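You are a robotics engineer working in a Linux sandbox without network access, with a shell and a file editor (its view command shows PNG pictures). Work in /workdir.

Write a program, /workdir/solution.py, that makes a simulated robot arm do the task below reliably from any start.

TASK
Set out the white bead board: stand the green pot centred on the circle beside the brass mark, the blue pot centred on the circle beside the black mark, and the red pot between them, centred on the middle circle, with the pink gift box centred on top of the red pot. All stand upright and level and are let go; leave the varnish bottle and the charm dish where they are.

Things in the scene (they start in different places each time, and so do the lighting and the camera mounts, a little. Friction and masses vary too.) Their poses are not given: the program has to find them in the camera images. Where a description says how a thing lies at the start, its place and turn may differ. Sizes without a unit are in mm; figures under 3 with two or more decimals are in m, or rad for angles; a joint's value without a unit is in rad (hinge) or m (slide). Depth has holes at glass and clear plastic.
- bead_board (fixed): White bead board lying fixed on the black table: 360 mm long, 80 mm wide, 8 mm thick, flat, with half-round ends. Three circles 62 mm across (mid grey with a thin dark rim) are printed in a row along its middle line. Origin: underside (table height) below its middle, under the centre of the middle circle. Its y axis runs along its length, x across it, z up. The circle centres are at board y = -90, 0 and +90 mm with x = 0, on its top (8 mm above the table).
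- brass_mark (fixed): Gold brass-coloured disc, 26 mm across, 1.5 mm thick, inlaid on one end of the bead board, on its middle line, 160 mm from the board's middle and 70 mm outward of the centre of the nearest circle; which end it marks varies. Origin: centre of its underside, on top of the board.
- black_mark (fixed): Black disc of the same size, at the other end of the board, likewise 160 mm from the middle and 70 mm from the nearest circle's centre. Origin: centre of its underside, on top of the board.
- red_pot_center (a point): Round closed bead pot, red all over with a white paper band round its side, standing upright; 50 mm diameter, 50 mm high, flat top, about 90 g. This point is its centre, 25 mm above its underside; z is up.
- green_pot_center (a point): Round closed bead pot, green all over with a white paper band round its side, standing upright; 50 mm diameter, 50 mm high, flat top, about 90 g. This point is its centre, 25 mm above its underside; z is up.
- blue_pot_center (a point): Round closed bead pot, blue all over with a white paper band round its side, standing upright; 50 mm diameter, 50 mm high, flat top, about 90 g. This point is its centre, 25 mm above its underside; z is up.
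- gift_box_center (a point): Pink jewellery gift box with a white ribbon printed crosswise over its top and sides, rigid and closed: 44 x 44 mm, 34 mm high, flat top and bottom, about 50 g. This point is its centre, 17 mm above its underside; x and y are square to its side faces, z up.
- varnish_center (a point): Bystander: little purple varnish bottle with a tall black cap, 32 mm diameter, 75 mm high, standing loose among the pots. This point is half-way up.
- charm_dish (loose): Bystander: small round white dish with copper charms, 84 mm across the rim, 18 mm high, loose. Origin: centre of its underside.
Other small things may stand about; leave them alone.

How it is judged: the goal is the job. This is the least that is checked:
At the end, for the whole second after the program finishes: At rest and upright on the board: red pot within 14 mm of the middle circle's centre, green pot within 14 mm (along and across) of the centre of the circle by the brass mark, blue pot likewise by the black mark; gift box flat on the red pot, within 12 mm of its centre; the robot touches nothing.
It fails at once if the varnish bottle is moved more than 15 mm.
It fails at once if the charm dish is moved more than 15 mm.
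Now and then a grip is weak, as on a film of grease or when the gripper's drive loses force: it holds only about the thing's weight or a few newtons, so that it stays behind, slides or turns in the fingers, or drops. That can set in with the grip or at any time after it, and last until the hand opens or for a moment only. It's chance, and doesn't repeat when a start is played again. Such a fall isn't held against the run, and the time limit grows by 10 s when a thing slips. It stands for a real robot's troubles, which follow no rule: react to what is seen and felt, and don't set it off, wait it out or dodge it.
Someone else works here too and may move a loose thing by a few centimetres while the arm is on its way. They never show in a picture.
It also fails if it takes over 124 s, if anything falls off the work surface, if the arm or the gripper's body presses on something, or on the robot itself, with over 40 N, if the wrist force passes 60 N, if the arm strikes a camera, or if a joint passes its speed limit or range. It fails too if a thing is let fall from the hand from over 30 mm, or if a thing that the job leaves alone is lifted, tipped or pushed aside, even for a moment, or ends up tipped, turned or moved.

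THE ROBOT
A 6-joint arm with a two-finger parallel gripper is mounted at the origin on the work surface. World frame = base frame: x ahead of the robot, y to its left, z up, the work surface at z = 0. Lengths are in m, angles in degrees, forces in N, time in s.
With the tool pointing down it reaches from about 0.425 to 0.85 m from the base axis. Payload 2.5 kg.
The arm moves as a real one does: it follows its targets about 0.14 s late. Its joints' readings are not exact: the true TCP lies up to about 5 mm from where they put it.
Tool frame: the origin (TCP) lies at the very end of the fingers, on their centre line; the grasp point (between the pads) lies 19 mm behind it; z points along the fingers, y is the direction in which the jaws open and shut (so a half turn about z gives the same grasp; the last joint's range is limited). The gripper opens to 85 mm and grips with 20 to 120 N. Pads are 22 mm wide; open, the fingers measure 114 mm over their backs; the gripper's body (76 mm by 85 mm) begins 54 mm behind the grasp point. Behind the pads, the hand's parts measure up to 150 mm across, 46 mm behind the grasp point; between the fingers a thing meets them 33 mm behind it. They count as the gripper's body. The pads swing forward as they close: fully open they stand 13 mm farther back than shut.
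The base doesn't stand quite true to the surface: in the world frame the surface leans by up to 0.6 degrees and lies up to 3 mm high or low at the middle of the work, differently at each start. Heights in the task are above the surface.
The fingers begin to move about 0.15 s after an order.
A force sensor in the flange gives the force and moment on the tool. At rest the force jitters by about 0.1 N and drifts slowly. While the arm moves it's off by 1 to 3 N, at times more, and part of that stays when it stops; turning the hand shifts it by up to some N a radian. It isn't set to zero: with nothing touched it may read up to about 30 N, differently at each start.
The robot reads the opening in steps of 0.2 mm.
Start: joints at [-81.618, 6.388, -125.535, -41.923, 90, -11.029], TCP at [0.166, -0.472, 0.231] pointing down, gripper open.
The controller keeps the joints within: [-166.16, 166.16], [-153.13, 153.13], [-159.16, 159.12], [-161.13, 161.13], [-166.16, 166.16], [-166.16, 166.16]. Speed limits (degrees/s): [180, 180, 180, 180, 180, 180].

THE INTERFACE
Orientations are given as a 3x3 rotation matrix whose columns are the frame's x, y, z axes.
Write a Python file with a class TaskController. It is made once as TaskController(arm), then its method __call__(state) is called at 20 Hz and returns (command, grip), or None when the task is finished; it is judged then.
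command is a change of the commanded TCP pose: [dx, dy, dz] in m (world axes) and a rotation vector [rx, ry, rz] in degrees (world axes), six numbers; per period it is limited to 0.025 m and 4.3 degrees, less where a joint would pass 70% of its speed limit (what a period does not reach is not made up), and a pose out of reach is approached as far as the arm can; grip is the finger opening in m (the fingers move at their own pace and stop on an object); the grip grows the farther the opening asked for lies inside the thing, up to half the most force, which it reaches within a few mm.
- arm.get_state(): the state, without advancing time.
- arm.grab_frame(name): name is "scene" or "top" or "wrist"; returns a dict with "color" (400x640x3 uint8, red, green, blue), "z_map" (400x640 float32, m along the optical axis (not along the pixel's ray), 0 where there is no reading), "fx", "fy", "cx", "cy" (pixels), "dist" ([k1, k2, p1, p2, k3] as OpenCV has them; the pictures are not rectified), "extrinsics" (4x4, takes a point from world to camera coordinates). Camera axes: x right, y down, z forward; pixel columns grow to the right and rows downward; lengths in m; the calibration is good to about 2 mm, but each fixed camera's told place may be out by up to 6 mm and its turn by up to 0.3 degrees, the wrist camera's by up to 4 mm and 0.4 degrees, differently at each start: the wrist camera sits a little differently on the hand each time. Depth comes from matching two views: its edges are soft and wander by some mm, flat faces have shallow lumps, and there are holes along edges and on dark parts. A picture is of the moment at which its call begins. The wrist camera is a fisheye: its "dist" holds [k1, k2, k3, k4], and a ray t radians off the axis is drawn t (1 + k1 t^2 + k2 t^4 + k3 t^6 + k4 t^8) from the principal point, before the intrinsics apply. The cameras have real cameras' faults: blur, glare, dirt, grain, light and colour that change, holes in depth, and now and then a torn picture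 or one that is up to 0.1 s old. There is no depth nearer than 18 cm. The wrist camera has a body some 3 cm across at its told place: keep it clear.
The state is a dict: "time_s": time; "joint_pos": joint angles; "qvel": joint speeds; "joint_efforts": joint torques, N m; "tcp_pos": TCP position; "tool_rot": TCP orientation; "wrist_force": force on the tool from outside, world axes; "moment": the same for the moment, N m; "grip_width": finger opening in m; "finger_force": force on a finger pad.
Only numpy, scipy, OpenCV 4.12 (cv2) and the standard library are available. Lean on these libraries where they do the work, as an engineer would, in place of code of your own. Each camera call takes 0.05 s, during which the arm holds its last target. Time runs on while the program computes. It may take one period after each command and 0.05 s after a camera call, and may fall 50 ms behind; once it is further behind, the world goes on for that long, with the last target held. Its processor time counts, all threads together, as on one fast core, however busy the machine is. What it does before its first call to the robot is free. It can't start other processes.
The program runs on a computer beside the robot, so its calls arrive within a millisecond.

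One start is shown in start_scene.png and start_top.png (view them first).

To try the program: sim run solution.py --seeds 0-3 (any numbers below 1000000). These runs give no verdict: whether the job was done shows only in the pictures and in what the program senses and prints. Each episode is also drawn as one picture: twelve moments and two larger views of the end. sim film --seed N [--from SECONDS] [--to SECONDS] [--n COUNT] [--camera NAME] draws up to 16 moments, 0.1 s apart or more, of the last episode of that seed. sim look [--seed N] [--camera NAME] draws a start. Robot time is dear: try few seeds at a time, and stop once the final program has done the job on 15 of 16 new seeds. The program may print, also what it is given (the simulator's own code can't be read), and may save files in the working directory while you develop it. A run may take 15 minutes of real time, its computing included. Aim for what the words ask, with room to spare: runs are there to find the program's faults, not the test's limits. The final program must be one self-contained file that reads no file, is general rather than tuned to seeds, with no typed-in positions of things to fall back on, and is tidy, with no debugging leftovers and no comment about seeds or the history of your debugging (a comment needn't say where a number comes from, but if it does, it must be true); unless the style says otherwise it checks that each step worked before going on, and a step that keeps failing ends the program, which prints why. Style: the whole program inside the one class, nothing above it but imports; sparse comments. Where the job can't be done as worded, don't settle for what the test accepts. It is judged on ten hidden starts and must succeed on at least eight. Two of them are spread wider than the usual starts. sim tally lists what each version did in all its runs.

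View /workdir/start_scene.png

View /workdir/start_top.png

```bash
cd /workdir; ls -la; sim --help; sim run --help; sim look --help; sim film --help; nproc; python3 -c "import cv2,scipy;print(cv2.__version__)"
```

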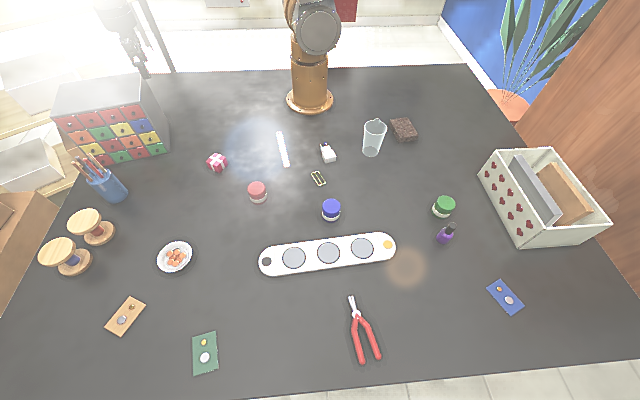

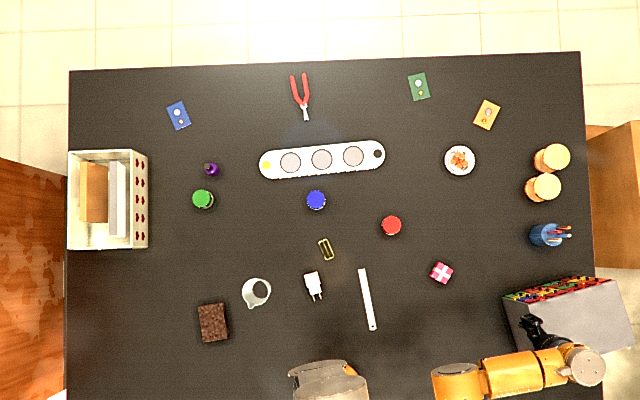

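```text
total 704
drwxr-xr-x  3 agent agent   4096 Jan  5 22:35 .
drwxr-xr-x 23 root  root    4096 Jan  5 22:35 ..
drwxr-xr-x  2 agent agent   4096 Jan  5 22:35 pics
-rw-r--r--  1 agent agent 284519 Jan  1  1970 start_scene.png
-rw-r--r--  1 agent agent 421591 Jan  1  1970 start_top.png
usage: sim [-h] {run,look,film,tally} ...

positional arguments:
  {run,look,film,tally}

options:
  -h, --help            show this help message and exit
usage: sim run [-h] [--seeds SEEDS] [--film] program

positional arguments:
  program

options:
  -h, --help     show this help message and exit
  --seeds SEEDS
  --film
usage: sim look [-h] [--seed SEED] [--camera CAMERA]

options:
  -h, --help       show this help message and exit
  --seed SEED
  --camera CAMERA
usage: sim film [-h] [--seed SEED] [--from START] [--to STOP] [--n N]
                [--camera CAMERA]

options:
  -h, --help       show this help message and exit
  --seed SEED
  --from START
  --to STOP
  --n N
  --camera CAMERA
4
4.12.0
```

```bash
cd /workdir; for s in 1 2 3 4 5 6 7 8; do sim look --seed $s --camera top; done; sim look --seed 1 --camera wrist; ls pics
mkdir -p data; cat > cap.py <<'E'
import numpy as np, pickle, time
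class TaskController:
    def __init__(s, arm): s.arm=arm
    def __call__(s, st):
        d={'st':st}
        for n in ('top','scene','wrist'): d[n]=[s.arm.grab_frame(n) for _ in range(3)]
        print(st)
        for n in ('top','scene','wrist'): print(n,{k:v for k,v in d[n][0].items() if k not in('color','z_map')})
        pickle.dump(d,open('data/cap_%d.pkl'%(time.time()*1000),'wb'))
        return None
E
time sim run cap.py --seeds 0; ls data pics
```

```text
picture: /workdir/pics/look_1.png
picture: /workdir/pics/look_2.png
picture: /workdir/pics/look_3.png
picture: /workdir/pics/look_4.png
picture: /workdir/pics/look_5.png
picture: /workdir/pics/look_6.png
picture: /workdir/pics/look_7.png
picture: /workdir/pics/look_8.png
picture: /workdir/pics/look_9.png
look_1.png
look_2.png
look_3.png
look_4.png
look_5.png
look_6.png
look_7.png
look_8.png
look_9.png
seed 0: ran (1.75 s)
  peaks (forces smoothed over 0.04 s; joint_speed as a share of its limit): {'wrist_N': 0.28, 'joint_speed': 0.0}
  printed:
    {'time_s': 0.0, 'joint_pos': array([ -81.61786683,    6.67277777, -125.94745032,  -41.66525129,
             89.99986524,  -11.03053309]), 'qvel': array([ 0.08808215, -0.29595527,  0.26000572, -0.40604936, -0.1487001 ,
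            0.02378651]), 'joint_efforts': array([-4.76654368e-02, -2.55497336e+01,  1.98443628e+01, -5.77635388e+00,
           -3.83969399e-03,  1.53316549e-02]), 'tcp_pos': array([ 0.16550253, -0.46698931,  0.22464044]), 'tool_rot': array([[ 0.33234977, -0.94315307, -0.00243191],
           [-0.94301432, -0.33234339,  0.01648834],
           [-0.01635926, -0.00318657, -0.9998611 ]]), 'wrist_force': array([ 2.91398583,  5.13885263, -8.57811749]), 'moment': array([ 0.16251423, -0.01915668,  0.04522452]), 'finger_force': 0.0, 'grip_width': 0.085337}
    top {'fx': 507.00000000000006, 'fy': 507.00000000000006, 'cx': 324.61111111111114, 'cy': 216.16666666666666, 'dist': array([-0.0055,  0.    ,  0.    ,  0.    ,  0.    ]), 'extrinsics': array([[-0.00734688, -0.99996454, -0.0041154 , -0.02449815],
           [-0.99558063,  0.00769986, -0.09359441,  0.49929985],
           [ 0.09362278,  0.00340958, -0.9956019 ,  1.37158057],
           [ 0.        ,  0.        ,  0.        ,  1.        ]])}
    scene {'fx': 276.77777777777777, 'fy': 276.77777777777777, 'cx': 319.5, 'cy': 199.5, 'dist': array([0.0016, 0.    , 0.    , 0.    , 0.    ]), 'extrinsics': array([[ 0.07887019,  0.99682594,  0.01084114, -0.02450984],
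           [ 0.8103155 , -0.05777121, -0.58313915, -0.36250212],
           [-0.58066193,  0.05477703, -0.81229994,  1.14326057],
           [ 0.        ,  0.        ,  0.        ,  1.        ]])}
    wrist {'fx': 213.0, 'fy': 213.1, 'cx': 319.5, 'cy': 199.5, 'dist': array([-0.0129, -0.0052,  0.    ,  0.    ]), 'extrinsics': array([[-0.94312249, -0.33242958, -0.00324738,  0.00563881],
           [-0.31533375,  0.89144172,  0.32541711,  0.42787216],
           [-0.10528342,  0.3079322 , -0.945565  ,  0.53347018],
           [ 0.        ,  0.        ,  0.        ,  1.        ]])}
1 run
data:
cap_1799188572918.pkl

pics:
look_1.png
look_2.png
look_3.png
look_4.png
look_5.png
look_6.png
look_7.png
look_8.png
look_9.png

real	0m4.940s
user	0m0.025s
sys	0m0.000s
```

```bash
cd /workdir; python3 -c "
import cv2,numpy as np,pickle,glob
im=[cv2.imread(f'pics/look_{i}.png') for i in range(1,10)];print(im[0].shape)
cv2.imwrite('m.png',np.vstack([np.hstack(im[i:i+3]) for i in (0,3,6)]))
d=pickle.load(open(glob.glob('data/cap*')[0],'rb'))
rows=[]
for n in('top','scene','wrist'):
  f=d[n][0];z=f['z_map'];v,u=np.mgrid[:400,:640];x=(u-f['cx'])/f['fx'];y=(v-f['cy'])/f['fy']
  if n=='wrist':
    r=np.hypot(x,y);t=r*(1+.0129*r*r+.0052*r**4);k=np.tan(np.minimum(t,1.5))/r;x=x*k;y=y*k
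  T=np.linalg.inv(f['extrinsics']);P=np.dstack([x*z,y*z,z])@T[:3,:3].T+T[:3,3];print(T[:3,3])
  h=cv2.applyColorMap(np.clip((P[...,2]+.02)/.1*255,0,255).astype('u1'),cv2.COLORMAP_JET);h[z==0]=0
  rows.append(np.hstack([f['color'][...,::-1],h]))
cv2.imwrite('d.png',np.vstack(rows))
st=d['st'];print(st['tool_rot'].T@(T[:3,3]-st['tcp_pos']),st['tool_rot'].T@T[:3,:3])
"
```

View /workdir/m.png

View /workdir/d.png

```text
(400, 640, 3)
[ 0.36850209 -0.03301834  1.41217908]
[ 0.95952208 -0.05913456  0.71754703]
[ 0.19640619 -0.54382124  0.36521212]
[ 0.08042478 -0.00406025 -0.14189414] [[ 9.24441484e-05 -9.50766983e-01 -3.09906656e-01]
 [ 9.99999994e-01  1.06272765e-04 -2.77389584e-05]
 [ 5.93079229e-05 -3.09906651e-01  9.50766987e-01]]
```

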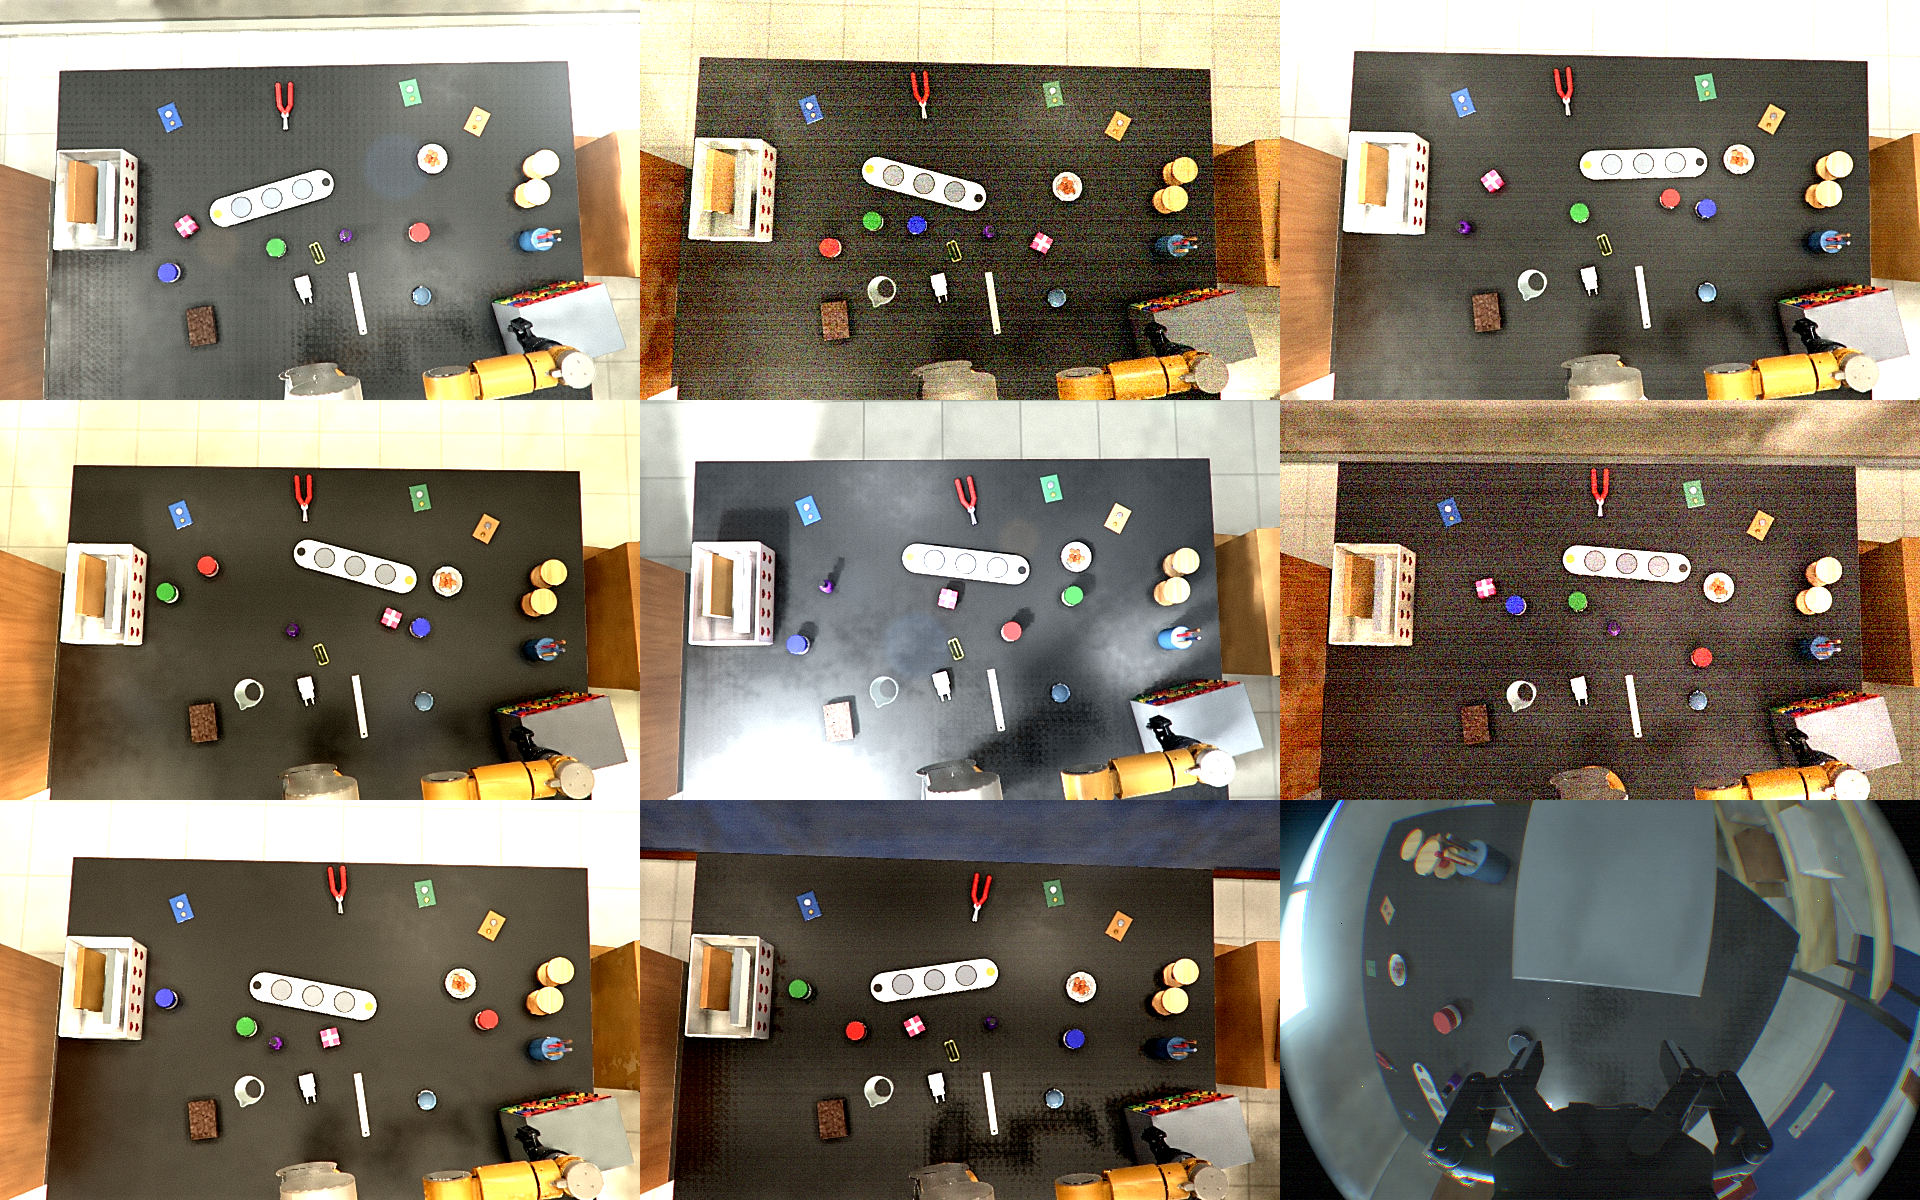

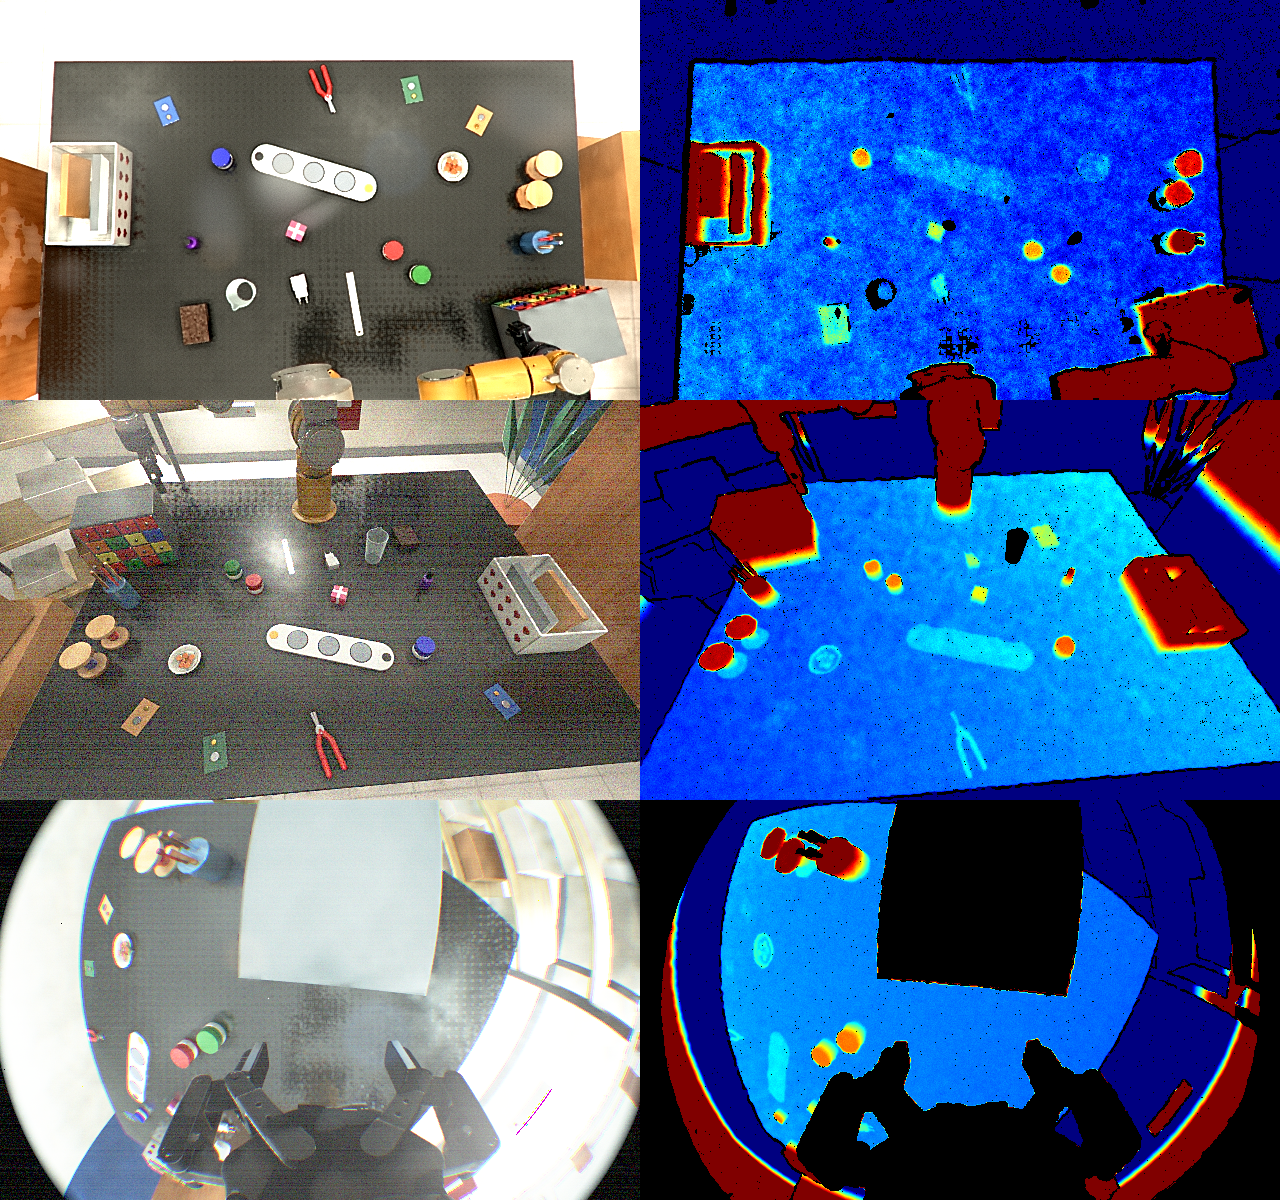

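```bash
cd /workdir; cat > probe.py <<'E'
import numpy as np, pickle
from scipy.spatial.transform import Rotation as Rot
class TaskController:
    def __init__(s, arm): s.arm=arm; s.g=s.run(); s.log=[]; s.fr=[]; s.grip=.085
    def __call__(s, st):
        s.st=st
        c=next(s.g,None)
        s.log.append((st,s.p.copy(),s.grip))
        if c is None:
            pickle.dump((s.log,s.fr),open('data/probe.pkl','wb')); return None
        return c,s.grip
    def R(s,y): c,n=np.cos(y),np.sin(y); return np.array([[c,n,0],[n,-c,0],[0,0,-1]])
    def mv(s,p,y,v=.25,w=10):
        p=np.array(p);p0=s.p.copy();rv=Rot.from_matrix(s.R(y)@s.r.T).as_rotvec(degrees=True)
        n=int(max(np.linalg.norm(p-p0)/v,np.linalg.norm(rv)/50,.3)*30);a=0
        for i in range(1,n+1):
            t=i/n;b=t*t*(3-2*t) if v>.03 else t
            s.p=p0+(p-p0)*b
            yield np.r_[(p-p0)*(b-a),rv*(b-a)];a=b
        s.r=s.R(y)
        for i in range(w): yield np.zeros(6)
    def shot(s,n='wrist'): s.fr.append((s.st,s.arm.grab_frame(n)))
    def run(s):
        s.p=s.st['tcp_pos'].copy();s.r=s.st['tool_rot']
        f=s.arm.grab_frame('top');T=np.linalg.inv(f['extrinsics'])
        def W(u,v,h):
            d=T[:3,:3]@[(u-f['cx'])/f['fx'],(v-f['cy'])/f['fy'],1];return (T[:3,3]+d*(h-T[2,3])/d[2])[:2]
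        red=W(393,250,.05);box=W(296,231,.034);bd=W(314,172,.008)
        yield from s.mv(s.p+[0,0,.08],-1.23,w=0)
        yield from s.mv([.5,-.2,.25],0);s.shot()
        yield from s.mv([bd[0]-.05,bd[1],.16],0);s.shot()
        yield from s.mv([bd[0],bd[1],.12],1.3);s.shot();s.shot('top');s.shot('scene')
        yield from s.mv([*box,.11],0);s.shot()
        yield from s.mv([*box,.06],0);s.shot()
        yield from s.mv([*box,.12],0,w=0)
        yield from s.mv([*red,.12],.7);s.shot()
        yield from s.mv([*red,.06],.7);s.shot()
        yield from s.mv([*red,.014],.7,.1);s.shot()
        s.grip=.03
        for i in range(25): yield np.zeros(6)
        s.shot()
        yield from s.mv([*red,.05],.7,.1);s.shot()
        yield from s.mv([*bd,.05],1.3,.2);s.shot()
        yield from s.mv([*bd,.035],1.3,.2)
        f0=s.st['wrist_force'][2]
        for i in range(50):
            if s.st['wrist_force'][2]-f0>4:break
            s.p[2]-=.0007
            yield np.array([0,0,-.0007,0,0,0])
        for i in range(10): yield np.zeros(6)
        s.grip=.075
        for i in range(15): yield np.zeros(6)
        yield from s.mv([*bd,.12],1.3,.2);s.shot()
E
sim run probe.py --seeds 0; python3 -c "
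import pickle,cv2,numpy as np
np.set_printoptions(precision=1,suppress=True,linewidth=200)
log,fr=pickle.load(open('data/probe.pkl','rb'))
im=[f['color'][...,::-1] for s,f in fr];print(len(im))
cv2.imwrite('m.png',np.vstack([np.hstack(im[i:i+3]) for i in range(0,15,3)]))
for i,(s,p,g) in enumerate(log):
  if i%8==0 or (g<.08 and (i>len(log)-85 or log[i-25][2]>.08)): print(round(s['time_s'],2),p*1e3,(s['tcp_pos']-p)*1e3,s['tool_rot'][:2,2]*57.3,s['wrist_force'],round(s['grip_width']*1e3,1),round(s['finger_force'],1),g,s['joint_pos'][[0,2,5]])
"
```

View /workdir/m.png

```text
seed 0: ran (27.65 s)
  peaks (forces smoothed over 0.04 s; joint_speed as a share of its limit): {'wrist_N': 9.22, 'joint_speed': 0.4}
seed 0 drawn, picture: /workdir/pics/film_2_0.png
1 run
14
Traceback (most recent call last):
  File "<string>", line 6, in <module>
    cv2.imwrite('m.png',np.vstack([np.hstack(im[i:i+3]) for i in range(0,15,3)]))
                        ~~~~~~~~~^^^^^^^^^^^^^^^^^^^^^^^^^^^^^^^^^^^^^^^^^^^^^^^
ValueError: all the input array dimensions except for the concatenation axis must match exactly, but along dimension 1, the array at index 0 has size 1920 and the array at index 4 has size 1280
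```

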